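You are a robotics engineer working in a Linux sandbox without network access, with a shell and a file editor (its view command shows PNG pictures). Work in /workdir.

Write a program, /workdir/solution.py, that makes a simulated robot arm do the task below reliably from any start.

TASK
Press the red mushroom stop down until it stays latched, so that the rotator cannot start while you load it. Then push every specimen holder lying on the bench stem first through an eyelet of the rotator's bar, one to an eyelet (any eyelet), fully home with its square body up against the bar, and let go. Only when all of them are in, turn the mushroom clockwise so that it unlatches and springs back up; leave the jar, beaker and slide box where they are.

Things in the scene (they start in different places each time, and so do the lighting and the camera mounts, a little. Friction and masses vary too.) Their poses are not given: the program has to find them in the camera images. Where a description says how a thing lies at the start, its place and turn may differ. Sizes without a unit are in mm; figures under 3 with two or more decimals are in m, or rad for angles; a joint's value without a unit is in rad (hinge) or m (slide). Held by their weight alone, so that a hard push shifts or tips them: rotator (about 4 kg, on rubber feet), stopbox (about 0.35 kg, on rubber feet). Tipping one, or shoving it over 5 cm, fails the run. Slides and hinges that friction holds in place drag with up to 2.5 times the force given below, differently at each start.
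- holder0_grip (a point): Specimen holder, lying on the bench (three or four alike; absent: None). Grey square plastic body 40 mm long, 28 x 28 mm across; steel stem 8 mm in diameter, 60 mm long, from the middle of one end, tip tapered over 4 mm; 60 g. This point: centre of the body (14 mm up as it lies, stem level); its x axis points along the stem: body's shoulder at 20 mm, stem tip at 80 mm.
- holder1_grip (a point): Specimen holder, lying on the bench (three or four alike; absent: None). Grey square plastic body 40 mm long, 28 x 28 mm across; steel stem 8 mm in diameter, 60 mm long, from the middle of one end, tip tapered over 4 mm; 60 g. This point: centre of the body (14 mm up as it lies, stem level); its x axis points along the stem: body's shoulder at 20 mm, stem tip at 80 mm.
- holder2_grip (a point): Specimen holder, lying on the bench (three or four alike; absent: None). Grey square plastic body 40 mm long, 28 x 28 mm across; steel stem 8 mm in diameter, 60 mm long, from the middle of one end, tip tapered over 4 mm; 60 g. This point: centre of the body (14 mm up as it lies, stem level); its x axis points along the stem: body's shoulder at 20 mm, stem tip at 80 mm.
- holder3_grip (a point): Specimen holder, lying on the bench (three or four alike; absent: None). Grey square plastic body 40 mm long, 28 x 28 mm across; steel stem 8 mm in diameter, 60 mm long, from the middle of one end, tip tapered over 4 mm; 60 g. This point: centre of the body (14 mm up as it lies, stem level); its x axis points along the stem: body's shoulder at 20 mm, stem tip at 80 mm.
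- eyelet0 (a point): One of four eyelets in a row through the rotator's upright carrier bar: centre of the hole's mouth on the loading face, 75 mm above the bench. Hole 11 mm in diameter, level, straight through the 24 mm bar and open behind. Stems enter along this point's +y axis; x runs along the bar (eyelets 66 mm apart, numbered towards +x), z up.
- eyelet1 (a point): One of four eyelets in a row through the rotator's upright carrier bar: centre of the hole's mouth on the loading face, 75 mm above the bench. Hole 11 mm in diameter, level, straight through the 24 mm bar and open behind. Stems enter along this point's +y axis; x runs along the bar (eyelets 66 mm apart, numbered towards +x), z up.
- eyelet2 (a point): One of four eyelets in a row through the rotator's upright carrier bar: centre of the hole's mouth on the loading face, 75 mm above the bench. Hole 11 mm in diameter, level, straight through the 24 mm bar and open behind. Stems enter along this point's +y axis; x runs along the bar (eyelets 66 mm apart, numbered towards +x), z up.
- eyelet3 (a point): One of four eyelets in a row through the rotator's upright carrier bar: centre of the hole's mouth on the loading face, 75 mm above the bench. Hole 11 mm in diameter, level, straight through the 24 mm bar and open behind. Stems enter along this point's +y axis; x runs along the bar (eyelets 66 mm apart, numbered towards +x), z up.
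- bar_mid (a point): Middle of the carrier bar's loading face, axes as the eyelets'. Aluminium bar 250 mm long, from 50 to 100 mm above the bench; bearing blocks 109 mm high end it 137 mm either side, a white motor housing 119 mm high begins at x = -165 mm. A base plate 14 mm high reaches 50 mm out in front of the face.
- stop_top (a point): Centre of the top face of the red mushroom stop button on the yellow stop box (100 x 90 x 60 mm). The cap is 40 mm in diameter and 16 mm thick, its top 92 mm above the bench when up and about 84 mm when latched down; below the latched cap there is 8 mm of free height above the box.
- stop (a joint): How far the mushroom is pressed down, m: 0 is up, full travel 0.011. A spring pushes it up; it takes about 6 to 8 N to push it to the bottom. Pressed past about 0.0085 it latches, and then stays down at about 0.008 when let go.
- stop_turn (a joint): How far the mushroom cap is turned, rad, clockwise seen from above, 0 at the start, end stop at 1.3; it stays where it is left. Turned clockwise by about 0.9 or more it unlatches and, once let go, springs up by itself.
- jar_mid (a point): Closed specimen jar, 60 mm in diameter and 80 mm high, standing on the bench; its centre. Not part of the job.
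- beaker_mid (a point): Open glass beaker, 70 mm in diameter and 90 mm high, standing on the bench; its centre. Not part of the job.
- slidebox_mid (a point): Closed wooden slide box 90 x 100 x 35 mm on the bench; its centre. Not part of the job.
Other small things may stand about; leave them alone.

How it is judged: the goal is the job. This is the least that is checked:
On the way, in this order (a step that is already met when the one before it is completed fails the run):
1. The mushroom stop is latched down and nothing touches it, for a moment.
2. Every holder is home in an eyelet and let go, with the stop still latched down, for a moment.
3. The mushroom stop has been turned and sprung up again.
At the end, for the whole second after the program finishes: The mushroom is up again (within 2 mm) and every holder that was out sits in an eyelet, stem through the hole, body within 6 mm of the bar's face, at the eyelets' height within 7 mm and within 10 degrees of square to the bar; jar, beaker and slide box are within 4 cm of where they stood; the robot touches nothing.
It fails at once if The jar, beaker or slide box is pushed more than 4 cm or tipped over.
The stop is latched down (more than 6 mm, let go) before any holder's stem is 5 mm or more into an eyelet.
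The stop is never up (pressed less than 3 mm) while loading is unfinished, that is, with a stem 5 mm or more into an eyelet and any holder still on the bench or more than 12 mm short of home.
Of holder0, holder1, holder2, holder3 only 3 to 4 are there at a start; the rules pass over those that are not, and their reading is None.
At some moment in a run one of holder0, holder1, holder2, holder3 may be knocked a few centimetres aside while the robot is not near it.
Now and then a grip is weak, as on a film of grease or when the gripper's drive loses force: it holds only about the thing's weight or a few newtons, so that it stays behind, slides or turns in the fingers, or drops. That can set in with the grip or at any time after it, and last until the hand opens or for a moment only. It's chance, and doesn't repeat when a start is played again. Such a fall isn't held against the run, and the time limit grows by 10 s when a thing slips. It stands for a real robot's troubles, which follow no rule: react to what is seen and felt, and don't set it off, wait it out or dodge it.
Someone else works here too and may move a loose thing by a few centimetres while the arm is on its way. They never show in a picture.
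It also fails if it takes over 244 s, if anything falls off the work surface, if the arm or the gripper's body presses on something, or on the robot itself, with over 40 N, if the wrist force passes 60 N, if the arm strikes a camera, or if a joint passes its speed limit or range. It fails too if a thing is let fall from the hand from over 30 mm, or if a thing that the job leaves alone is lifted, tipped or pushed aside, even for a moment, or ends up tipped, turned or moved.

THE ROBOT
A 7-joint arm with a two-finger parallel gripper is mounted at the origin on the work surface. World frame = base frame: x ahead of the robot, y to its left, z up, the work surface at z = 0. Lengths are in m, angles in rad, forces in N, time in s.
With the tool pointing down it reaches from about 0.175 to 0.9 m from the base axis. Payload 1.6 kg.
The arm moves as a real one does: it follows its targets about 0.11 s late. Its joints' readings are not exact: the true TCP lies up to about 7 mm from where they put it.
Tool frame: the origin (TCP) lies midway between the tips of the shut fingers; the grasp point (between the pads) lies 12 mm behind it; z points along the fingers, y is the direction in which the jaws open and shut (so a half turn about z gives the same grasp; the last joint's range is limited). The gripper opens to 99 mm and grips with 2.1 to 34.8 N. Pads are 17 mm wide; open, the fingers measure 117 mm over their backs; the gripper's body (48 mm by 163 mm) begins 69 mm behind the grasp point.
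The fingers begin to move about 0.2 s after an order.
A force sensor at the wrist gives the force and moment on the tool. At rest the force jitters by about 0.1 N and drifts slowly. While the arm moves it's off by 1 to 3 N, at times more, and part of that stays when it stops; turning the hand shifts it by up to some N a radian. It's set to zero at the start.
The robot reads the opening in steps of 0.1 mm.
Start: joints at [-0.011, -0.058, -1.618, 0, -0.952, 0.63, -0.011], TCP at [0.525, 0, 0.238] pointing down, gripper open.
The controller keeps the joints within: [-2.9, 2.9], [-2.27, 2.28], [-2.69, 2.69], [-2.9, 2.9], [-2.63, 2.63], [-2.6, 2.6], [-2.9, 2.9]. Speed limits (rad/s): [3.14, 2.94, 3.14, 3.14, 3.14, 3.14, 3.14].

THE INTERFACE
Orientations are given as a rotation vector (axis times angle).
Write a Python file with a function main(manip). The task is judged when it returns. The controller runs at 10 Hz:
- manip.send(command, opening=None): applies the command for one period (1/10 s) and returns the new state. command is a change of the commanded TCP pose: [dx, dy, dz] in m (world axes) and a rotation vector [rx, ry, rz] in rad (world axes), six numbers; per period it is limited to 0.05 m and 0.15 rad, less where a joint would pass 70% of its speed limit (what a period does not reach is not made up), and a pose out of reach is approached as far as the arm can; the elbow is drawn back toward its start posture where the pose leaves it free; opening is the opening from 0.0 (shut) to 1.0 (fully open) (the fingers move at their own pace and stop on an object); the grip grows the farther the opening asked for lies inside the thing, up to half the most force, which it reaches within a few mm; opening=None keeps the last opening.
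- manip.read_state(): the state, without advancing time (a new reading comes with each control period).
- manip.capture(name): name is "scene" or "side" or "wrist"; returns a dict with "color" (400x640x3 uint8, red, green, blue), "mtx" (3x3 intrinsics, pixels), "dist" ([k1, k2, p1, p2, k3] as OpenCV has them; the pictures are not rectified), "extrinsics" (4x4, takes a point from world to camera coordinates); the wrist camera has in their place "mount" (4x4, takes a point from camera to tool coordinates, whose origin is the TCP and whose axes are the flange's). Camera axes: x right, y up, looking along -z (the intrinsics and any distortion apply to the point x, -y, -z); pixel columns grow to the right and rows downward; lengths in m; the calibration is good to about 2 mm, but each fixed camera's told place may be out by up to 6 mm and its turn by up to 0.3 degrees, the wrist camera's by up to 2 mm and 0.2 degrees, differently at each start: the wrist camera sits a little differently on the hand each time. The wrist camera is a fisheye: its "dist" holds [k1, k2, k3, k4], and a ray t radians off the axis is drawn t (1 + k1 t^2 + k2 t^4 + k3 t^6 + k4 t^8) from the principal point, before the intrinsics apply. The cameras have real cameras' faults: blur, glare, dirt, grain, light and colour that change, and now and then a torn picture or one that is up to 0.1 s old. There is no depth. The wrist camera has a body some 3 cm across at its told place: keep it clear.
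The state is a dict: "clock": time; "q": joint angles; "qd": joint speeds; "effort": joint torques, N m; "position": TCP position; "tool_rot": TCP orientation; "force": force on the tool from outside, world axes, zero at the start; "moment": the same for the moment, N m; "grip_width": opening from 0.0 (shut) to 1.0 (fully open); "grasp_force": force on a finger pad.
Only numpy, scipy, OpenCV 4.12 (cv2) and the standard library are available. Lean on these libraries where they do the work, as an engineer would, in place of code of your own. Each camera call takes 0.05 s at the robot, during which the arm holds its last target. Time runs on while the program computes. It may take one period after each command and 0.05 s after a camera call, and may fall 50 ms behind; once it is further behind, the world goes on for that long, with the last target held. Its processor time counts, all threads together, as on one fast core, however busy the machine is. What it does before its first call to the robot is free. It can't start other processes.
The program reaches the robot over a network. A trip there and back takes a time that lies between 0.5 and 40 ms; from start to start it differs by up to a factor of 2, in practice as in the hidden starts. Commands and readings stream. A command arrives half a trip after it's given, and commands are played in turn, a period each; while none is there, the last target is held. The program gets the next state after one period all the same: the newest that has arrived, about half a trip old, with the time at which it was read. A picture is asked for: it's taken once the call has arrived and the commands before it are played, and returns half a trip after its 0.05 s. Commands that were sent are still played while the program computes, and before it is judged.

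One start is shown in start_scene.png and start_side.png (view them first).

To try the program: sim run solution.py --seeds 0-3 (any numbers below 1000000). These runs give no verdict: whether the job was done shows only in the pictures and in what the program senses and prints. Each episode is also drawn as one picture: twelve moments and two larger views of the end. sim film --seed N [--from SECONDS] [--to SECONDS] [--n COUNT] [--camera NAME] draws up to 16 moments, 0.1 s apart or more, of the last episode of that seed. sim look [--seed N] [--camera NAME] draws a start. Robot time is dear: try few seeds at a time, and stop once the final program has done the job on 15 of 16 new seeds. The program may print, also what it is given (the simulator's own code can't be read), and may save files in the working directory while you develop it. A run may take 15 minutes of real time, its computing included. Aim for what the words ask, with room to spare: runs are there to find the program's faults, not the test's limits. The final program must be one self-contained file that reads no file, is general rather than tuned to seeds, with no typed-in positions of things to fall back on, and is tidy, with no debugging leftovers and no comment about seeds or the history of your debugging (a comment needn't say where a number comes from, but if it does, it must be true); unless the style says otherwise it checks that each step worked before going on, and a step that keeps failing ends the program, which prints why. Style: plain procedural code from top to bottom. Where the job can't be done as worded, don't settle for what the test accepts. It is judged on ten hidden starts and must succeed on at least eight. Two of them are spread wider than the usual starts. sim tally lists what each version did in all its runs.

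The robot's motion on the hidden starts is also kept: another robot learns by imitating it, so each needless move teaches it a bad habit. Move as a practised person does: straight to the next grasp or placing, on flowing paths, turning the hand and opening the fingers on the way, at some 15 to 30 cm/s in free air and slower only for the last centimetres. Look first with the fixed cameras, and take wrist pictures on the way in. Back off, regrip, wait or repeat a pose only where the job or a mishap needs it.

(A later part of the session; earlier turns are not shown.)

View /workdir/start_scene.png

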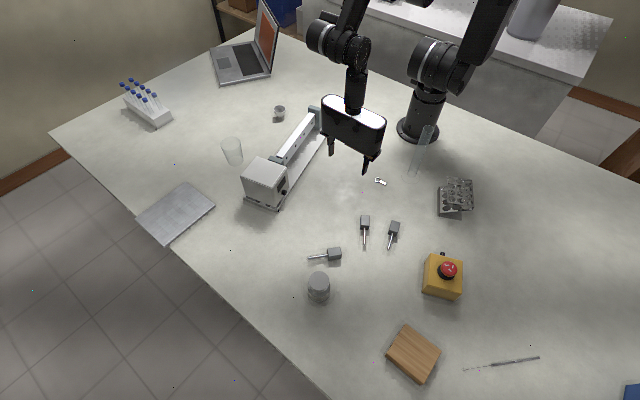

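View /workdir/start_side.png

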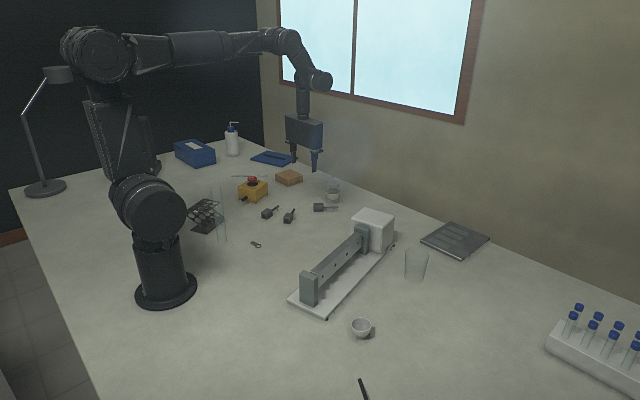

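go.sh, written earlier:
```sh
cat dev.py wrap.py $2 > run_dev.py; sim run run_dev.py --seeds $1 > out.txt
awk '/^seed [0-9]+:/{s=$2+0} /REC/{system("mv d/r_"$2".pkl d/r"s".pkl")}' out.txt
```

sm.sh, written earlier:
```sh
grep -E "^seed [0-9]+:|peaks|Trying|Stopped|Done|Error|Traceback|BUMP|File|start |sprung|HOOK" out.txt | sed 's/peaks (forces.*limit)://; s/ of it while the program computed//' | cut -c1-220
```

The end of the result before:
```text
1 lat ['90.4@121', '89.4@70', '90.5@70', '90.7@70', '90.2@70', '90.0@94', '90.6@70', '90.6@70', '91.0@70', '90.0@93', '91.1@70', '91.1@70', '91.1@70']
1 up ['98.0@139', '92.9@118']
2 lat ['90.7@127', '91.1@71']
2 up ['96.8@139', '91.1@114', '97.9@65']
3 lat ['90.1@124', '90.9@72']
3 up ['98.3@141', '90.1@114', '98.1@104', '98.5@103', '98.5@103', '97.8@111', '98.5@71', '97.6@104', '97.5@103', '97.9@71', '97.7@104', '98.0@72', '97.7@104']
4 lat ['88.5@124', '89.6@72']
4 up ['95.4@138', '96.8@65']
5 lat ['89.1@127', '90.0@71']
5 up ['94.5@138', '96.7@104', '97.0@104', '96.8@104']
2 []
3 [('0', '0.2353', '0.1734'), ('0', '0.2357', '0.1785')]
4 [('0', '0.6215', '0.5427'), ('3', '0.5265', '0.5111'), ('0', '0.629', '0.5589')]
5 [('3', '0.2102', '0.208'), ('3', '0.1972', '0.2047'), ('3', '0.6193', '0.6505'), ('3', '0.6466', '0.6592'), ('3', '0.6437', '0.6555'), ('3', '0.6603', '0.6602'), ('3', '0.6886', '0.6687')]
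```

```bash
cd /workdir; python3 - <<'E'
from ed import *
rep("COLLAR_HEIGHT = 0.022,","COLLAR_HEIGHT = 0.025,")
rep("    latched_edge, unloaded = cap_edge(), force()","    unloaded = force()")
cut('''    rises = []''','\n\n# ------','''    step()
    heights = [cap_height(look("wrist")) for _ in range(3)]
    TRACE("sprung", np.array(heights) * 1000)
    return np.median(heights) > (CAP_UP + CAP_LATCHED) / 2
''')
rep('def rotator_outline','''def tilt_outline(eye):
    """The crosswise edges and, seen from behind, the disc on the rear face, which rounds as it tips."""
    angles = np.linspace(0, 2 * np.pi, 9) + np.pi / 8
    disc = np.column_stack([0 * angles - SHOULDER, DISC_RADIUS * np.cos(angles), DISC_RADIUS * np.sin(angles)])
    return crosswise_outline(eye) + [(a, b, False) for a, b in zip(disc, disc[1:]) if eye[0] < -SHOULDER]


def rotator_outline''')
rep("make_model(view, guess, crosswise_outline","make_model(view, guess, tilt_outline")
rep("STEM_RADIUS = 0.014, 0.020, 0.080, 0.004","STEM_RADIUS, DISC_RADIUS = 0.014, 0.020, 0.080, 0.004, 0.009")
rep("level > max(tipped, 0.33)","level > max(tipped - 0.03, 0.3)")
rep('''            set_fingers(HOLDER_OPENING)
            return None if felt_home or reseat(rotator, eyelet) else "the holder is not in its eyelet"''','''            return None if let_go(rotator, eyelet, depth) else "the holder is not in its eyelet"''')
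rep('''            felt_home = is_holding() and abs(depth - TIP + SHOULDER) < 0.004
''','')
rep('def looks_seated','''def let_go(rotator, eyelet, depth):
    """Open the fingers and make sure that the holder stays home; False if the eyelet is empty."""
    beyond = depth - (TIP - SHOULDER)
    felt_home = is_holding() and -0.0065 < beyond < 0.005
    set_fingers(HOLDER_OPENING)
    if felt_home:
        felt_bar = rotator + np.r_[beyond * heading(rotator[3] + np.pi / 2), 0, 0]
        gap, score = fit_seated(look("wrist"), felt_bar, eyelet)
        if score > 0.28 and gap < 0.0045:
            return True
    return reseat(rotator, eyelet)


def looks_seated''')
E
python3 -c "
from v import *
for s in (2,3,4,5):
  o=[]
  for t in rec(s)[2]:
    w=t.split();k=int(w[-1][1:])
    if w[1]=='held' and w[2][0]=='3':
        u=grasp_view(V(s,k),np.pi);a,sa=fit_held(u,np.array([0,0,-.0015,0,.025]),.11);b,sb=fit_held(u,np.array([0,0,-.0015,0,.35]),.18);o.append('%d:%.2f %.2f/%.2f'%(k,a[4],sa,sb))
  print(s,o)
print([round(cap_height(V(3,k))*1e3,1) for k in (55,58,59,60)])
"; time bash go.sh 6-11; bash sm.sh; grep -E "seated wr|depth" out.txt | awk '{if($2=="depth")printf "\n%s d=%.1f ",$1,$3*1000; else {gsub(/\[/,"");printf "gap %s sc %s ",$6,$(NF-1)}}'
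```

```text
2 ['14:0.03 0.57/0.38', '15:0.04 0.54/0.44']
3 ['50:-0.01 0.69/0.44', '51:0.02 0.67/0.45']
4 ['13:-0.02 0.64/0.50', '14:-0.00 0.66/0.45']
5 ['19:0.01 0.74/0.51', '20:0.08 0.70/0.53', '21:0.09 0.24/0.24', '22:0.07 0.24/0.22', '33:-0.01 0.71/0.48', '34:-0.03 0.73/0.46', '40:-0.03 0.72/0.48', '41:-0.03 0.74/0.53', '42:0.03 0.66/0.44', '49:-0.03 0.75/0.53', '50:0.04 0.69/0.49']
[np.float64(79.9), np.float64(86.0), np.float64(92.1), np.float64(92.6)]
seed 6: ran (71.44 s, 1.47 s)
   {'wrist_N': 17.74, 'joint_speed': 0.42}; upsets: ['holder0 knocked at 33.6 s']
    0.00 start [ 0.522 -0.224  0.     3.116  0.   ] 4 #2
    Trying again: the holder slipped at the eyelet or would not go in
    57.92 BUMP [-1.479  2.314  4.261] #45
    61.52 BUMP [0.2 8.4 3.5] #46
    69.99 sprung [93.4 93.3 93.9] #53
    Done: all holders are loaded and the stop is released.
seed 7: ran (49.52 s, 1.25 s)
   {'wrist_N': 16.96, 'joint_speed': 0.41}; upsets: ['holder1 knocked at 32.8 s']
    0.00 start [ 0.467 -0.265  0.     3.055  0.   ] 4 #2
    48.07 sprung [92.2 92.7 93. ] #39
    Done: all holders are loaded and the stop is released.
seed 8: ran (52.36 s, 2.01 s)
   {'wrist_N': 16.93, 'joint_speed': 0.42}; upsets: ['stopbox was moved 16 mm at 3.0 s', 'holder3 knocked at 33.8 s']
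    0.00 start [ 0.513 -0.187  0.    -2.985  0.   ] 3 #2
    50.90 sprung [91.  91.1 91.1] #37
    Done: all holders are loaded and the stop is released.
seed 9: ran (62.93 s, 1.34 s)
   {'wrist_N': 18.7, 'joint_speed': 0.43}; upsets: ['stopbox was moved 22 mm at 2.7 s', 'holder3 knocked at 35.2 s']
    0.00 start [ 0.449 -0.264  0.    -2.983  0.   ] 4 #2
    52.35 BUMP [-1.1  7.1  4.1] #38
    61.47 sprung [92.9 92.7 92.6] #45
    Done: all holders are loaded and the stop is released.
seed 10: ran (42.28 s, 1.93 s)
   {'wrist_N': 19.14, 'joint_speed': 0.41}; upsets: ['holder2 knocked at 14.6 s']
    0.00 start [ 0.567 -0.238  0.     3.017  0.   ] 3 #2
    40.83 sprung [90.1 90.1 90.6] #31
    Done: all holders are loaded and the stop is released.
seed 11: ran (50.31 s, 1.22 s)
   {'wrist_N': 19.64, 'joint_speed': 0.43}; upsets: ['holder2 knocked at 23.8 s']
    0.00 start [ 0.525 -0.219  0.     2.963  0.   ] 4 #2
    48.85 sprung [91.4 91.8 92.2] #40
    Done: all holders are loaded and the stop is released.

13.07 d=59.8 gap -2.4 sc 0.718 
19.91 d=3.4 
21.36 d=1.7 
31.56 d=59.6 gap -2. sc 0.7362 
40.15 d=58.6 gap -1.6 sc 0.7225 
48.36 d=59.5 gap -2.4 sc 0.7445 gap -24.4 sc 0.5071 gap -7.6 sc 0.6677 gap -1.2 sc 0.7211 
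13.68 d=59.8 gap -1.2 sc 0.6739 
21.46 d=59.2 gap -0.8 sc 0.7163 
30.25 d=65.6 gap -2. sc 0.7467 
39.77 d=57.7 gap 0.8 sc 0.6911 
16.01 d=58.8 gap -0.4 sc 0.7818 
24.81 d=57.7 gap -2.4 sc 0.4604 
32.17 d=57.9 gap 3.6 sc 0.4471 gap -22.4 sc 0.4786 gap -2. sc 0.4977 
13.57 d=57.9 gap 0. sc 0.6312 
22.51 d=56.8 gap -2. sc 0.4373 
33.23 d=58.8 gap 0. sc 0.6662 
41.79 d=58.1 gap -2.8 sc 0.6676 gap -14.8 sc 0.5707 gap -2.4 sc 0.6364 
13.75 d=59.7 gap 0. sc 0.6576 
22.26 d=65.6 gap -1.6 sc 0.7112 
32.62 d=60.6 gap -3.6 sc 0.4433 
12.57 d=58.7 gap -0.4 sc 0.7258 
21.58 d=61.8 gap -4. sc 0.5202 
30.25 d=61.5 gap -4. sc 0.4823 
38.66 d=-0.4 
41.16 d=58.0 gap 0.4 sc 0.6932 

real	8m29.079s
user	0m0.124s
sys	0m0.045s
```

```bash
cd /workdir; cat > t14.py <<'E'
from v import *
def show(s,a,b):print('\n'.join(t[:95] for t in rec(s)[2] if a<float(t.split()[0])<b and (' in ' not in t or -1<float(t.split()[3])<20)))
show(6,14,21.5);print();show(11,33,41);print();show(6,50,63)
L=[]
for s,R in ((6,[.522,-.224,0,3.116,0]),(9,[.449,-.264,0,-2.983,0]),(7,[.467,-.265,0,3.055,0]),(11,[.525,-.219,0,2.963,0])):
    R=np.array(R);print(s,[t.split(']')[1].split()[0] for t in rec(s)[2] if 'next' in t])
    for k,p in enumerate(rec(s)[1]):
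        if p[0]!='wrist' and k>2:
            v=V(s,k);bar,_=refine(v,make_model(v,R,rotator_outline,ROTATOR,.012),R,[.002,.002,0,.006,0],[8,8,0,1,0])
            print(' ',k,p[0][:4],'%.0f'%p[4]['clock'],*['%5.1f/%.2f'%(g*1e3,c) for g,c in (fit_seated(v,bar,e) for e in range(4))],end='\n' if p[0]=='side' else ' |')
for s,k in ((6,16),(6,17),(6,44),(6,45),(11,31),(11,32)):
    im=br(V(s,k)['color'])[:350].copy();cv2.putText(im,f'{s} {k}',(5,25),0,.8,(255,0,0),2);L.append(im)
mos(L,3,'a')
E
python3 t14.py
```

View /workdir/pics/a.png

```text
15.30 holder 5 [ -6.2  -5.8   0.  -21.2   0. ] 0.554 #12
15.65 holder 2 [-0.3  0.2  0.  -9.6  0. ] 0.617 #13
17.30 held 0 [ -1.   -0.2  -0.5   0.  -22.1] 0.6923 0.4634 0.02788 17.36 #14
18.86 held 0 [-0.8   -0.32  -0.1    0.    -6.429] 0.6615 0.5031 0.02788 17.36 #15
18.86 bar [12.  -4.  -2.8 13.2  0. ] 0.09903 0.1366 0.0357 #15
19.51   in 2.018 -0.03739 0.2011 0.1251 -0.09381 17.36 #15
19.61   in 4.018 2.018 -0.02973 -0.1754 0.1744 17.36 #15
19.71   in 6.018 3.042 4.883 -0.5675 0.7598 17.37 #15
19.81   in 8.697 3.351 11.09 -1.071 1.844 17.38 #15
19.91 depth 0.003351 #15
20.51 held 0 [-0.7  0.1  0.1  0.   9.3] 0.6753 0.5064 0.02788 17.36 #16
20.51 bar [-7.6  2.4  2.8  4.8  0. ] 0.08927 0.1316 0.03028 #16
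21.06   in 1.598 -0.4429 -0.1246 0.1247 -0.046 17.36 #16
21.16   in 3.598 1.3 3.79 -0.1949 0.03029 17.36 #16
21.26   in 5.598 1.676 8.812 -0.7445 0.9583 17.37 #16
21.36 depth 0.001676 #16

33.20 holder 2 [ 3.3  2.9  0.  -9.6  0. ] 0.7073 #29
34.85 held 0 [-4.3 -0.2 -4.1  0.   9.3] 0.7355 0.6173 0.02788 17.4 #30
37.81 held 0 [-4.5  0.  -4.5  0.  77.8] 0.5533 0.5 0.02788 17.4 #31
37.81 bar [ 0.8  1.4 -2.1  6.   0. ] 0.1472 0.8152 0.2242 #31
38.46   in 2.408 -0.607 5.364 0.02296 1.157 17.4 #31
38.56   in 4.408 -0.3572 9.883 0.281 2.045 17.4 #31
38.66 depth -0.0003572 #31
39.16 held 0 [-4.5  0.  -4.5  0.  77.8] 0.5441 0.4809 0.02788 17.4 #32
39.16 bar [ 0.   -0.44 -2.8  -4.2   0.  ] 0.1592 0.7476 0.1785 #32
39.71   in 3.164 0.9384 0.1939 0.2278 0.1721 17.4 #32
39.81   in 5.164 2.918 0.493 0.04173 -0.07609 17.4 #32
39.91   in 7.273 4.908 0.02654 0.3679 0.8233 17.4 #32
40.01   in 10.79 7.188 0.4838 0.2593 1.332 17.4 #32
40.11   in 16.65 10.74 0.8842 0.04954 1.227 17.4 #32
40.11 slid 0.08239 0.6235 #33
40.26   in 24.65 17.61 0.9573 -0.3144 1.406 17.4 #33

51.51 cap [0.57  0.314 0.084] 0.004745 #42
52.26 seated scene 2 [ 2.4   -1.2   -0.144  0.     0.   ] 0.524 #44
52.26 seated side 2 [ -2.4  -5.6  -0.7 -40.    0. ] 0.4553 #44
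52.26 seated scene 3 [  2.4 -25.6  -3.1 -60.    0. ] 0.4003 #44
52.26 seated side 3 [ -2.4 -27.2  -3.3   0.    0. ] 0.4594 #44
52.26 seated scene 1 [  1.8  -1.2  -0.1 -20.    0. ] 0.4769 #44
52.26 seated side 1 [ -2.4  -5.2  -0.6 -40.    0. ] 0.4349 #44
52.26 seated scene 0 [  1.8  -1.2  -0.1 -20.    0. ] 0.5064 #44
52.26 seated side 0 [-2.4 -2.8 -0.3 60.   0. ] 0.5079 #44
55.57 seated wrist 3 [  1.8 -24.4  -2.9  20.    0. ] 0.5071 #45
57.92 BUMP [-1.479  2.314  4.261] #45
59.52 seated wrist 3 [ 1.8 -7.6 -0.9 20.   0. ] 0.6677 #46
61.52 BUMP [0.2 8.4 3.5] #46
6 ['2', '3', '3', '1', '0']
  10 scen 13  16.4/0.27  18.4/0.32   1.6/0.23   4.4/0.21 |  11 side 13  18.4/0.31  30.4/0.20   7.6/0.24  27.6/0.28
  17 scen 25  31.2/0.25  18.4/0.31   1.6/0.53   2.4/0.27 |  18 side 25  32.0/0.31   5.6/0.29   6.0/0.44  30.8/0.32
  26 scen 32  16.4/0.28  18.0/0.28   0.4/0.42   2.0/0.27 |  27 side 32  32.0/0.35  13.2/0.31   8.4/0.28   6.8/0.25
  34 scen 41  19.2/0.31  21.2/0.25   2.0/0.26  25.6/0.38 |  35 side 41  19.2/0.24  10.0/0.25   6.4/0.43  25.2/0.43
  43 scen 52   1.2/0.51   0.8/0.48   1.2/0.52  25.6/0.40 |  44 side 52   2.8/0.51   5.2/0.44   6.0/0.46  27.2/0.46
  49 scen 66   0.8/0.51   1.2/0.48   1.2/0.54   0.8/0.61 |  50 side 66   3.2/0.50   5.6/0.43   6.0/0.45   6.8/0.40
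9 ['2', '3', '0', '1']
  11 scen 14  19.2/0.20   5.2/0.21   5.2/0.26  -0.8/0.22 |  12 side 14  -4.0/0.23  32.0/0.16   2.8/0.43  -3.6/0.29
  19 scen 23  20.0/0.20  -1.2/0.21   2.0/0.49   4.8/0.29 |  20 side 23  -4.0/0.23  -4.0/0.19   3.2/0.33   4.8/0.38
  27 scen 34   0.4/0.25  14.8/0.17   0.4/0.36  -0.4/0.39 |  28 side 34   3.6/0.39  -4.0/0.20   1.6/0.57   5.2/0.42
  36 scen 46  15.2/0.40   0.8/0.45   1.2/0.44   0.8/0.47 |  37 side 46  16.8/0.52   2.4/0.48   1.2/0.57   4.8/0.42
  41 scen 58   0.8/0.49   1.2/0.46   1.2/0.44   1.2/0.46 |  42 side 58   4.0/0.64   2.4/0.56   2.4/0.56   5.2/0.42
7 ['0', '1', '2', '3']
  10 scen 14  14.0/0.21  32.0/0.16  -2.8/0.14  14.4/0.27 |  11 side 14  12.0/0.31  -4.0/0.23  32.0/0.22   9.2/0.27
  18 scen 22   1.2/0.37  12.4/0.23  -4.0/0.17  15.6/0.23 |  19 side 22  26.0/0.28  13.2/0.39  -4.0/0.23  30.4/0.27
  26 scen 32   0.8/0.37   2.0/0.37   0.0/0.36  14.4/0.27 |  27 side 32   6.8/0.43   8.4/0.55   8.4/0.59  29.2/0.26
  35 scen 44   1.2/0.38   1.6/0.38   2.0/0.40   2.0/0.37 |  36 side 44   8.4/0.43   7.6/0.52   9.2/0.54   6.4/0.51
11 ['3', '1', '2', '0']
  10 scen 13  32.0/0.30  32.0/0.27  32.0/0.19  20.4/0.26 |  11 side 13  -4.0/0.27  31.2/0.27  30.4/0.25   7.2/0.28
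  18 scen 22  32.0/0.19  18.0/0.24  32.0/0.21  -1.6/0.47 |  19 side 22  -4.0/0.26  16.0/0.25  -4.0/0.25   5.6/0.48
  26 scen 31  32.0/0.20  -1.2/0.46  32.0/0.18   4.8/0.41 |  27 side 31  -4.0/0.28   2.8/0.34   5.6/0.32   7.6/0.41
  36 scen 45   0.0/0.45   0.0/0.47   0.0/0.48   1.6/0.53 |  37 side 45   6.4/0.46   4.4/0.45   4.8/0.48   7.2/0.43
```

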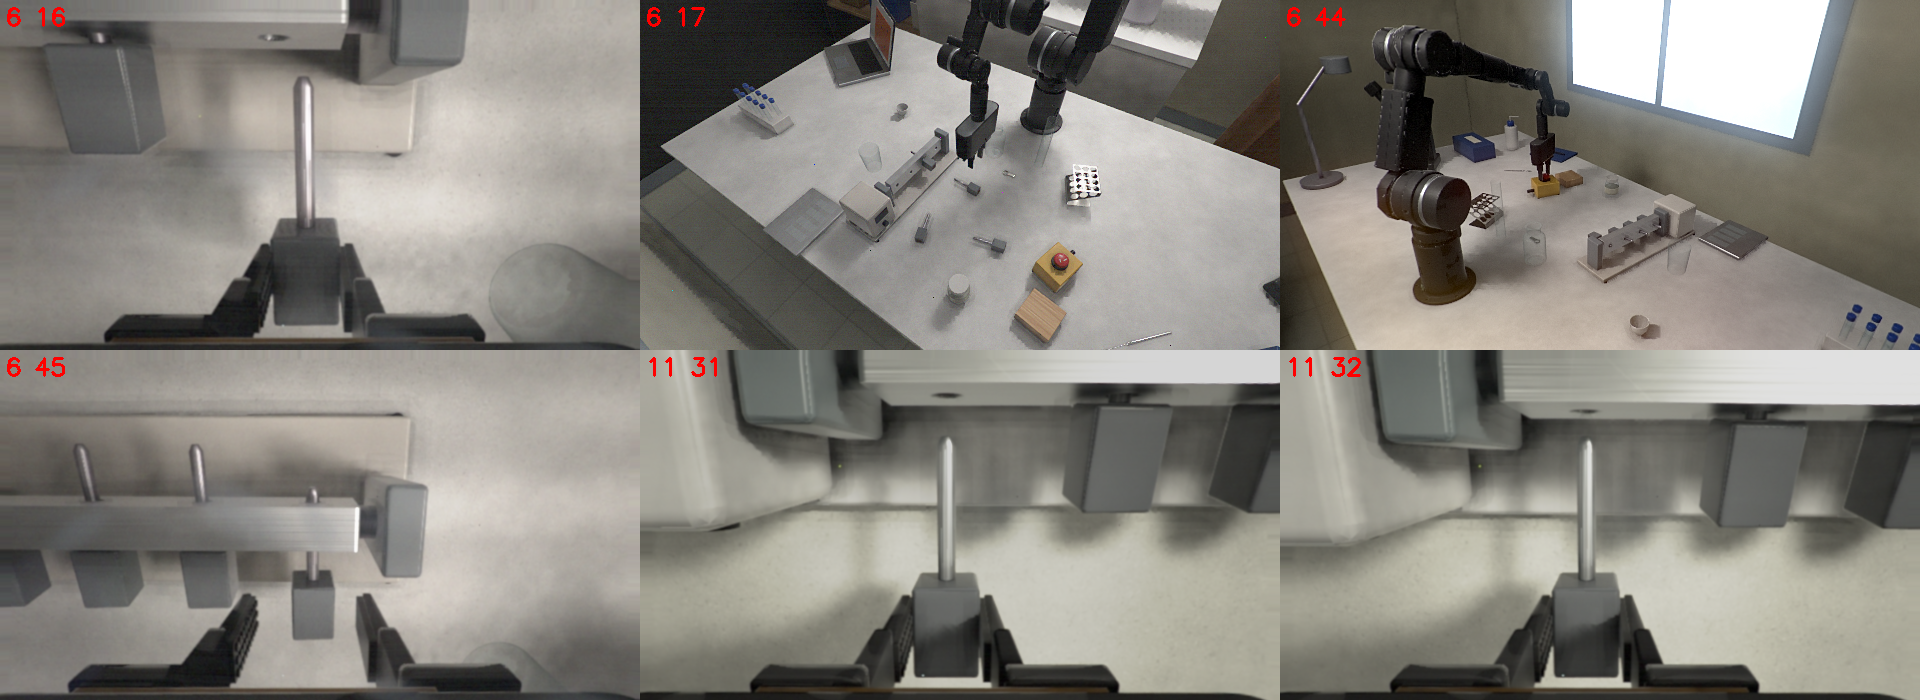

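```bash
cd /workdir; python3 - <<'E'
from ed import *
cut('def eyelet_outline','def fit_held','''def eyelet_outline(eye, mouths):
    """The rims of the given eyelets, on the side of the bar that faces the eye."""
    behind = eye[1] > BAR_DEPTH / 2
    angles = np.linspace(0, 2 * np.pi, 9) * (-1 if behind else 1)
    ring = EYELET_RADIUS * np.column_stack([np.cos(angles), 0 * angles, np.sin(angles)])
    ring[:, 1] = BAR_DEPTH * behind
    return [(mouth + a, mouth + b, True) for mouth in mouths for a, b in zip(ring, ring[1:])]


def track_rotator(view, pose, loaded, span):
    """Correct the rotator's pose by up to span from its edges and empty eyelets in a wrist view."""
    view, shift = relative(view, frame(pose)), np.zeros(5)
    models = [make_model(view, shift, rotator_outline, ROTATOR, 0.02)]
    shown = sample(view["clear"], project(view["P"], [EYELETS]))[0]
    mouths = [mouth for i, mouth in enumerate(EYELETS) if shown[i] and i not in loaded]
    if mouths:
        models.append(make_model(view, shift, lambda eye: eyelet_outline(eye, mouths), ROTATOR[1:], 0.0022))
    # The height is fitted too, and then dropped: it takes up the error in the camera's own height.
    count = round(span / 0.0008)
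    for offsets in (grid([0.0008, 0.0008, 0, 0.006, 0], [count, count, 0, count // 4, 0]),
                    grid([0.0005, 0.0005, 0.001, 0.003, 0], [3, 2, 3, 2, 0]),
                    grid([0.0002, 0.0002, 0.0005, 0.001, 0], 1)):
        shift = shift + offsets[sum(match(view, model, shift + offsets) for model in models).argmax()]
    TRACE("bar", shift * 1000, *[match(view, model, shift[None])[0] for model in models])
    if match(view, models[0], shift[None])[0] < 0.04:
        return pose
    if not mouths or match(view, models[1], shift[None])[0] < 0.25:
        shift[0] = 0                    # only eyelets fix the place along the bar
    return np.r_[apply(frame(pose), shift[:3])[:2], 0, pose[3] + shift[3], 0]


def rotator_in(view, pose, span):
    """The rotator's pose, within span of the given one, as a fixed camera has it."""
    model = make_model(view, pose, rotator_outline, ROTATOR, 0.012)
    count = round(span / 0.002)
    return refine(view, model, pose, [0.002, 0.002, 0, 0.015, 0], [count, count, 0, count // 5, 0], 5)[0]


''')
cut('    poses = home + grid([0.0006','    scores = match(view, model, poses)\n    TRACE("seated"','''    poses = home + grid([0.0008, 0.0004, 0, 0.025, 0], [4, 60, 0, 3, 0]) - [0, 0.02, 0, 0, 0]
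    poses[:, 2] -= (home[1] - poses[:, 1]) * SAG
''')
rep('''    # Let go, the body sags until the stem bears on both ends of the hole.
''','');rep("np.pi / 2, -0.12]","np.pi / 2, -SAG]")
rep("CAP_RADIUS, CAP_UP,","SAG = 0.125                             # a released holder tips until its stem bears on both rims\nCAP_RADIUS, CAP_UP,")
rep("sag = 0.003 + 0.12 * gap","sag = 0.003 + SAG * gap");rep("[0, 0, 0.12, 0]), speed=0.02)\n            play(guard=5.0)","[0, 0, SAG, 0]), speed=0.02)\n            play(guard=8.0)")
rep("track_rotator(view, rotator, loaded)","track_rotator(view, rotator, loaded, 0.006 if loaded and not is_retry else 0.014)")
rep("flip, loaded, aims):","flip, loaded, is_retry):");rep("in aims:","in SEARCH if is_retry else SEARCH[:2]:");rep("loaded, SEARCH if is_retry else SEARCH[:2])","loaded, is_retry)")
rep('''range(len(EYELETS)))
        bar[:3] += ((rotator - bar)[:3] @ heading(bar[3])) * heading(bar[3])
''','range(len(EYELETS)), 0.007)\n')
rep("find_rotator(views), [])","find_rotator(views), [], 0.016)")
cut('def looks_seated','def resting_place','''def seated_gaps(view, rotator, eyelets):
    """From a fixed camera, each loaded holder's gap to the bar; those it cannot make out are left out."""
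    bar = rotator_in(view, rotator, 0.016)
    fits = {eyelet: fit_seated(view, bar, eyelet) for eyelet in eyelets}
    return {eyelet: gap for eyelet, (gap, score) in fits.items() if score > 0.33}


def doubtful_eyelets(views, rotator, loaded):
    """The loaded eyelets in which the fixed cameras do not show a holder that is home."""
    near, far = (seated_gaps(view, rotator, loaded) for view in views)
    limit = min(0.0045, min(near.values(), default=0) + 0.0025)
    return [eyelet for eyelet in loaded
            if (near[eyelet] > limit if eyelet in near else far.get(eyelet, np.inf) > 0.007)]


''')
rep('''[eyelet for eyelet in loaded
                    if eyelet not in seen_close and not looks_seated(views, rotator, eyelet)]''','[eyelet for eyelet in doubtful_eyelets(views, rotator, loaded) if eyelet not in seen_close]')
rep('''            if holders:
                views = [look(name) for name in ("scene", "side")]
                holders = update_holders(holders, views, rotator, loaded, anywhere=False)
''','''            scene = look("scene")
            if holders:
                holders = update_holders(holders, [scene, look("side")], rotator, loaded, anywhere=False)
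            for earlier, gap in seated_gaps(scene, rotator, loaded[:-1]).items():
                if gap > 0.007 and not reseat(rotator, earlier):
                    loaded.remove(earlier)
''')
rep('''            holders = update_holders(holders, views, rotator, loaded, anywhere=True)
        else''','''            first, second = (rotator_in(view, rotator, 0.05) for view in views[:2])
            if distance(first, second) < 0.025 and distance((first + second) / 2, rotator) > 0.016:
                rotator[:] = (first + second) / 2       # it has been moved
            holders = update_holders(holders, views, rotator, loaded, anywhere=True)
        else''')
rep("[0], -0.04, 0.04)","[0], -0.05, 0.0)");rep("(along, -0.08, 0.06)","(along, -0.08, 0.01)")
E
cat > t15.py <<'E'
from v import *
import time,re
out=[]
dev.TRACE=lambda *a:out.append(a)
for s in (2,4,5,6,7,8,9,10,11):
    tr=rec(s)[2];R=find_rotator([V(s,k) for k in range(3)]);R=track_rotator(V(s,2),R,[],.016);print(s,'start',out[-1][1][[0,1,3]].round(1),np.round(out[-1][2:],2),end=' ');loaded=[];e=None
    for t in tr[2:]:
        w=t.split();k=int(w[-1][1:])
        if w[1]=='next':e=int(t.split(']')[1].split()[0])
        if w[1]=='found':loaded.append(e)
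        if w[1]=='bar' and last=='held':
            v=V(s,k);t0=time.process_time();R=track_rotator(v,R,loaded,.006 if loaded else .014);print('|',out[-1][1][[0,1,3]].round(1),np.round(out[-1][2:],2),'%dms'%((time.process_time()-t0)*1e3),end=' ')
        last=w[1]
    print()
im=np.full((600,1900,3),255,np.uint8)
for r,s in enumerate((7,10)):
    S=[x[2] for x in rec(s)[0]];t=np.array([x['clock'] for x in S]);P=np.array([x['position'] for x in S])
    for y,c in ((np.r_[0,np.linalg.norm(np.diff(P,axis=0),axis=1)/np.diff(t)]*800,(255,0,0)),(P[:,2]*1000,(0,0,255)),(np.array([abs(x['qd'][6]) for x in S])*100,(0,160,0)),(np.array([x['grip_width'] for x in S])*99,(0,0,0))):
        cv2.polylines(im,[np.int32(np.c_[t*38,290+300*r-y])],False,c,1,cv2.LINE_AA)
mos([im],1,'a')
E
OMP_NUM_THREADS=1 python3 t15.py
```

View /workdir/pics/a.png

```text
2 start [ 4.2 10.7  4. ] [0.16 0.79] | [ 0.5 -3.2  3. ] [0.08 0.75] 156ms | [0.3 0.  0. ] [0.07 0.79] 32ms | [0.  1.1 6. ] [0.11 0.79] 33ms 
4 start [-6.4 -0.5  8. ] [0.18 0.86] | [ 2.4  0.  -1. ] [0.13 0.81] 155ms | [-0.2  0.5 -1. ] [0.11 0.81] 34ms 
5 start [-0.3  4.3 10. ] [0.14 0.82] | [3.3 0.  0. ] [0.11 0.76] 160ms | [0.  0.8 5. ] [0.11 0.87] 34ms 
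6 start [ 6.6  7.6 13. ] [0.2 0.8] | [ 5.6 -2.2 -1. ] [0.11 0.47] 166ms | [-1.8 -5.6 10. ] [0.07 0.56] 34ms | [ 3.5 -1.8 12. ] [0.03 0.59] 34ms | [ 5.   0.7 -1. ] [0.04 0.6 ] 36ms | [-6.4  5.6 -6. ] [0.09 0.53] 38ms | [-0.3  0.3  0. ] [0.11 0.56] 36ms 
7 start [-4.2  7.5  4. ] [0.14 0.81] | [ 1.4 -2.4 -2. ] [0.14 0.64] 160ms | [ 0.8 -0.5  1. ] [0.08 0.63] 36ms | [ 0.   0.2 -1. ] [0.09 0.59] 36ms | [ 0.8 -1.6  9. ] [0.07 0.52] 36ms 
8 start [-0.2 -2.3 -1. ] [0.24 0.74] | [-0.1 -0.6  1. ] [0.18 0.79] 154ms 
9 start [-4.2  8.6  2. ] [0.21 0.72] | [ 3.5 -3.   5. ] [0.09 0.73] 170ms | [-1.   0.5 -2. ] [0.1  0.69] 34ms | [ 0.3  0.3 -1. ] [0.11 0.79] 34ms 
10 start [ 1.9  8.1 14. ] [0.18 0.79] | [-1.6  0.  -1. ] [0.13 0.65] 159ms | [ 1.3  0.  -2. ] [0.12 0.6 ] 33ms 
11 start [ 1.4  6.2 -4. ] [0.17 0.86] | [ 1.3 -3.7  4. ] [0.11 0.78] 160ms | [-0.5  1.   1. ] [0.16 0.81] 33ms | [ 0.2 -0.3 -2. ] [0.14 0.75] 33ms
```

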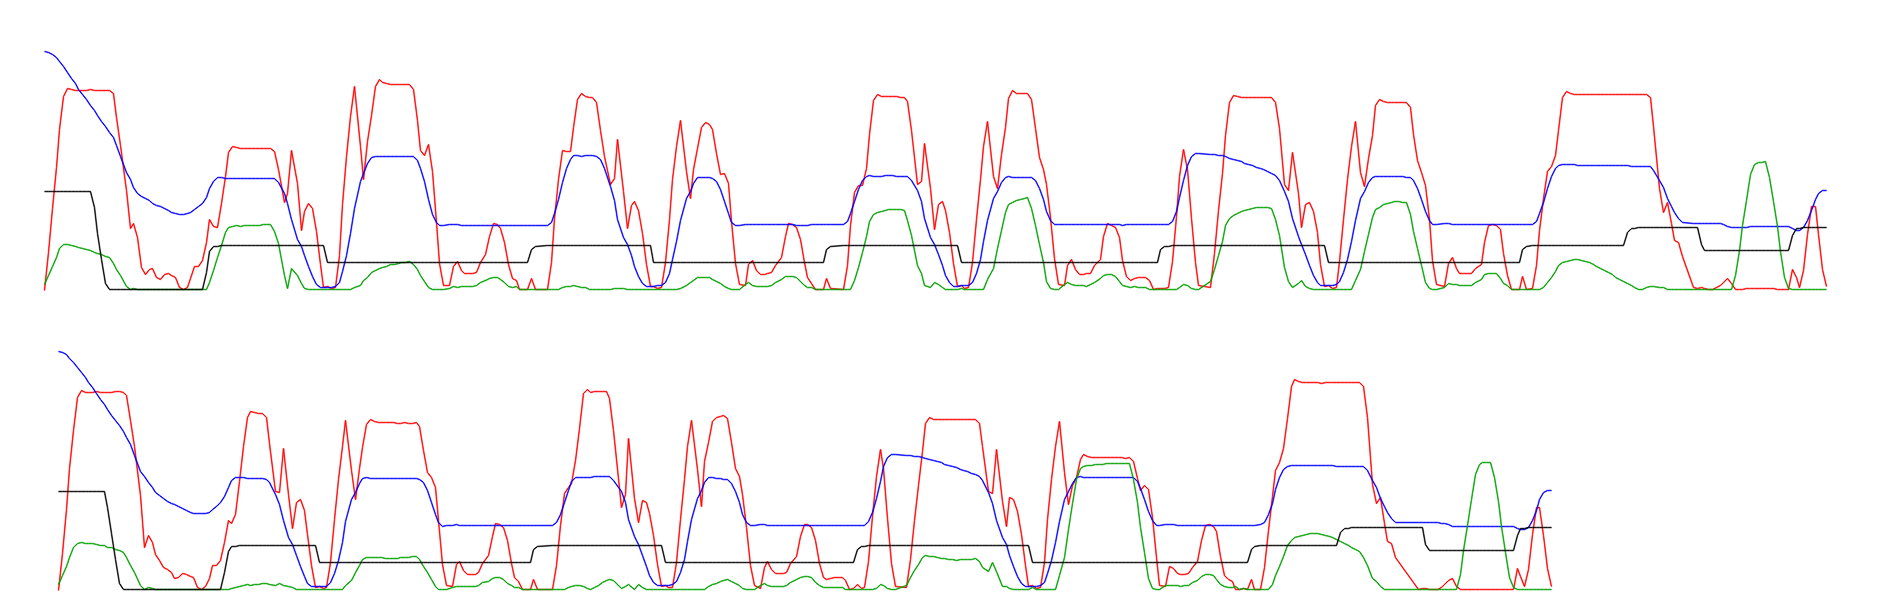

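```bash
cd /workdir; cat > t16.py <<'E'
from v import *
s=6;tr=rec(s)[2];R=find_rotator([V(s,k) for k in range(3)]);R=track_rotator(V(s,2),R,[],.016);loaded=[];L=[];print(R)
for t in tr[2:]:
    w=t.split();k=int(w[-1][1:])
    if w[1]=='next':e=int(t.split(']')[1].split()[0])
    if w[1]=='found':loaded.append(e)
    if w[1]=='bar' and last=='held':
        v=V(s,k);R=track_rotator(v,R,loaded,.006 if loaded else .014);print(k,R*1e3,t)
        im=br(v['color'])[:200].copy();u=relative(v,frame(R));im=cv2.resize(im,None,fx=1.5,fy=1.5)
        for m in (make_model(u,np.zeros(5),rotator_outline,ROTATOR,.004),make_model(u,np.zeros(5),lambda e:eyelet_outline(e,EYELETS),ROTATOR[1:],.005)):
            for y in project(u['P'],m['points']):cv2.circle(im,tuple(np.round(y*1.5+.25).astype(int).tolist()),1,(255,0,0))
        L.append(im)
    last=w[1]
mos(L,2,'a')
E
python3 t16.py
```

View /workdir/pics/a.png

```text
[ 0.523 -0.224  0.     3.116  0.   ]
7 [ 517.066 -222.095    0.    3115.295    0.   ] 11.06 bar [ 2.4 -2.4  2.8 -3.8  0. ] 0.1028 0.3534 0.1297 #7
15 [ 519.013 -216.545    0.    3125.295    0.   ] 18.86 bar [12.  -4.  -2.8 13.2  0. ] 0.09903 0.1366 0.0357 #15
16 [ 519.013 -216.545    0.    3125.295    0.   ] 20.51 bar [-7.6  2.4  2.8  4.8  0. ] 0.08927 0.1316 0.03028 #16
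23 [ 514.002 -217.163    0.    3124.295    0.   ] 29.56 bar [ -4.    3.8   0.7 -28.    0. ] 0.09961 0.151 0.04793 #23
31 [ 520.305 -222.873    0.    3118.295    0.   ] 38.14 bar [-0.4 -0.6  0.7 15.8  0. ] 0.1035 0.5279 0.1509 #31
39 [ 520.597 -223.18     0.    3118.295    0.   ] 46.36 bar [-0.4  0.6  1.4  1.8  0. ] 0.1095 0.5563 0.16 #39
```

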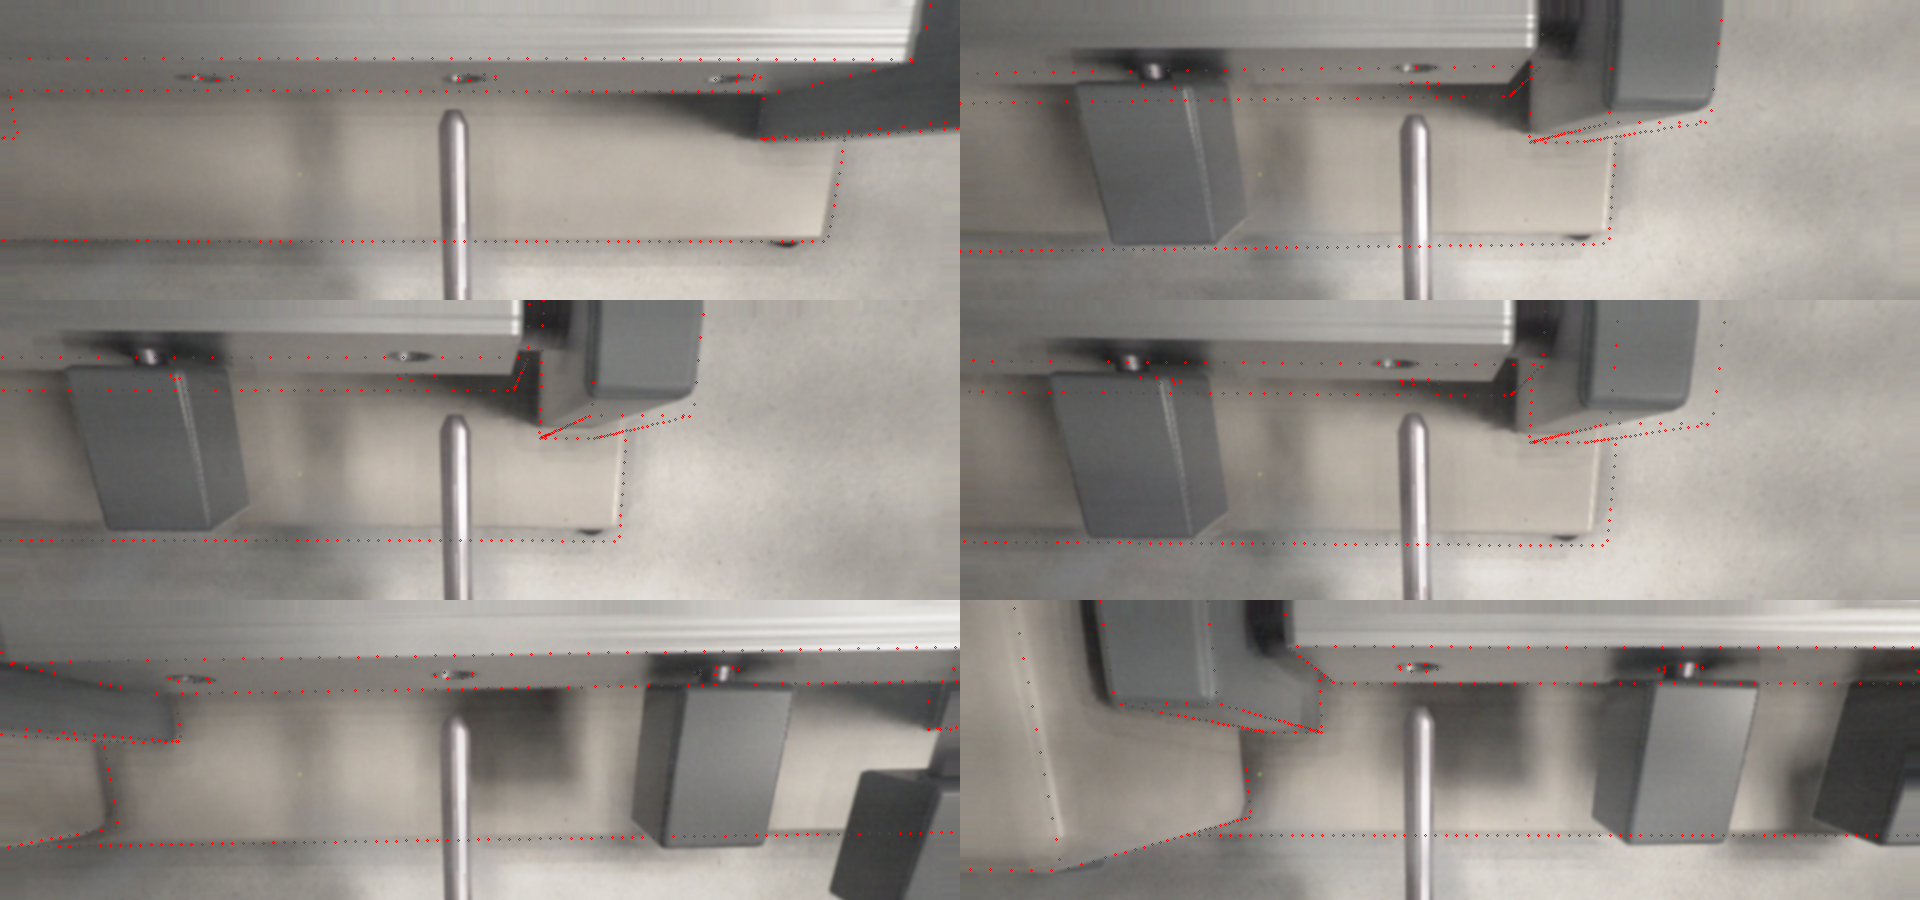

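```bash
cd /workdir; python3 - <<'E'
from ed import *
cut('def eyelet_outline','def rotator_in','''def match_eyelets(view, mouths, poses):
    """For each pose, how much the mouths differ from the bar's face beside them, dark or glinting."""
    along = MM * np.array([-11, -8.5, -6.5, 6.5, 8.5, 11, -4.7, -3.5, -2, 0, 2, 3.5, 4.7])
    points = [mouth + [x, 0, z] for mouth in mouths for z in (-0.002, 0, 0.002) for x in along]
    rows = cv2.remap(view["log"], *project_poses(view, points, poses), cv2.INTER_LINEAR,
                     borderMode=cv2.BORDER_REPLICATE).reshape(len(poses), -1, len(along))
    on_face = abs(along) > EYELET_RADIUS
    odd = np.tanh(abs(rows - np.median(rows[..., on_face], axis=2, keepdims=True)) / 0.1)
    return odd[..., ~on_face].mean((1, 2)) - odd[..., on_face].mean((1, 2))


def track_rotator(view, pose, loaded, span):
    """Correct the rotator's pose by up to span from a wrist view.

    The long edges give the distance and the yaw, the empty eyelets the place along the bar. The
    height is fitted too and then dropped: it takes up the error in the camera's own height.
    """
    view, count = relative(view, frame(pose)), round(span / 0.002)
    body = make_model(view, np.zeros(5), rotator_outline, ROTATOR, 0.02)
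    shift, score = refine(view, body, np.zeros(5), [0.002, 0.0005, 0, 0.005, 0],
                          [count, 4 * count, 0, min(count, 5), 0], 2)
    if score < 0.04:
        return pose
    shift[0] = 0
    shown = sample(view["clear"], project(view["P"], [EYELETS]))[0]
    mouths = [mouth for i, mouth in enumerate(EYELETS) if shown[i] and i not in loaded]
    if mouths:
        shifts = shift + grid([0.0004, 0.0004, 0.001, 0, 0], [5 * count, 2, 3, 0, 0])
        holes = match_eyelets(view, mouths, shifts)
        best = (holes + 3 * match(view, body, shifts)).argmax()
        if holes[best] > 0.3:
            shift = shifts[best]
        TRACE("bar", shift * 1000, score, holes[best])
    return np.r_[apply(frame(pose), shift[:3])[:2], 0, pose[3] + shift[3], 0]


''')
cut('def match(','    for kind in kinds','''def project_poses(view, points, poses):
    """Pixel columns and rows of a thing's points, one line of them for each pose."""
    turns = view["P"][:, :3] @ Rotation.from_euler("ZY", poses[:, 3:]).as_matrix()
    cameras = np.float32(np.dstack([turns, apply(view["P"], poses[:, :3])]))
    u, v, w = cameras.transpose(1, 0, 2) @ np.float32(np.insert(points, 3, 1, axis=1).T)
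    return u / w, v / w


def match(view, model, poses, kinds=("fine",)):
    """For each pose, how well the picture's edges follow the model's: 0 to 1 for each kind of edge."""
    u, v = project_poses(view, model["points"], poses)
    scores = 0
''')
E
OMP_NUM_THREADS=1 python3 t15.py; python3 t16.py >/dev/null
```

View /workdir/pics/a.png

```text
2 start [ 4.  10.2  5. ] [0.16 0.72] | [ 1.2 -2.5 -7. ] [0.09 0.79] 101ms | [-0.4 -0.2  8. ] [0.08 0.91] 24ms | [0.4 0.8 5. ] [0.11 0.9 ] 24ms 
4 start [-6.4 -2.8  8. ] [0.21 0.74] | [ 2.4  2.7 -8. ] [0.14 0.8 ] 106ms | [0. 0. 3.] [0.11 0.89] 24ms 
5 start [ 1.2  4.3 18. ] [0.16 0.61] | [  2.8   0.2 -10. ] [0.12 0.43] 105ms | [-0.4 -2.3 -5. ] [0.13 0.8 ] 23ms 
6 start [ 6.8  6.7 13. ] [0.22 0.66] | [ 1.6 -1.6 -8. ] [0.1  0.57] 99ms | [ 0.8  0.3 -7. ] [0.11 0.82] 23ms | [0.  0.6 5. ] [0.09 0.85] 24ms | [ 0.   0.5 -5. ] [0.1  0.84] 24ms | [-0.4 -0.5 18. ] [0.11 0.41] 25ms | [-0.4  0.7  2. ] [0.12 0.8 ] 22ms 
7 start [-3.6  5.2 10. ] [0.18 0.65] | [ 0.8 -0.2 -8. ] [0.15 0.69] 66ms | [ 0.  -0.3  2. ] [0.11 0.72] 17ms | [ 0.4 -0.2 -5. ] [0.11 0.61] 17ms | [ 0.8 -0.5 -3. ] [0.08 0.79] 16ms 
8 start [-0.4 -1.5 10. ] [0.24 0.53] | [  0.4  -1.2 -10. ] [0.18 0.85] 63ms 
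9 start [-3.2  8.4 12. ] [0.22 0.64] | [ 2.4 -2.9 -2. ] [0.1  0.65] 67ms | [-0.8  1.1  0. ] [0.1  0.82] 22ms | [ 0.  0. -5.] [0.1  0.87] 19ms 
10 start [ 2.  8. 15.] [0.19 0.71] | [-1.2  0.3  3. ] [0.13 0.53] 67ms | [ 1.2 -0.3 -2. ] [0.12 0.58] 16ms 
11 start [1.2 6.  8. ] [0.18 0.7 ] | [  2.   -3.5 -10. ] [0.13 0.8 ] 67ms | [-0.8  0.2  0. ] [0.17 0.9 ] 15ms | [ 0.  -0.5  0. ] [0.15 0.88] 15ms 
Traceback (most recent call last):
  File "/workdir/t16.py", line 10, in <module>
    for m in (make_model(u,np.zeros(5),rotator_outline,ROTATOR,.004),make_model(u,np.zeros(5),lambda e:eyelet_outline(e,EYELETS),ROTATOR[1:],.005)):
                                                                     ~~~~~~~~~~^^^^^^^^^^^^^^^^^^^^^^^^^^^^^^^^^^^^^^^^^^^^^^^^^^^^^^^^^^^^^^^^^^^
  File "/workdir/dev.py", line 210, in make_model
    starts, ends, is_rim = map(np.array, zip(*outline_of(eye)))
                                              ~~~~~~~~~~^^^^^
  File "/workdir/t16.py", line 10, in <lambda>
    for m in (make_model(u,np.zeros(5),rotator_outline,ROTATOR,.004),make_model(u,np.zeros(5),lambda e:eyelet_outline(e,EYELETS),ROTATOR[1:],.005)):
                                                                                                       ^^^^^^^^^^^^^^
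NameError: name 'eyelet_outline' is not defined. Did you mean: 'tilt_outline'?
```

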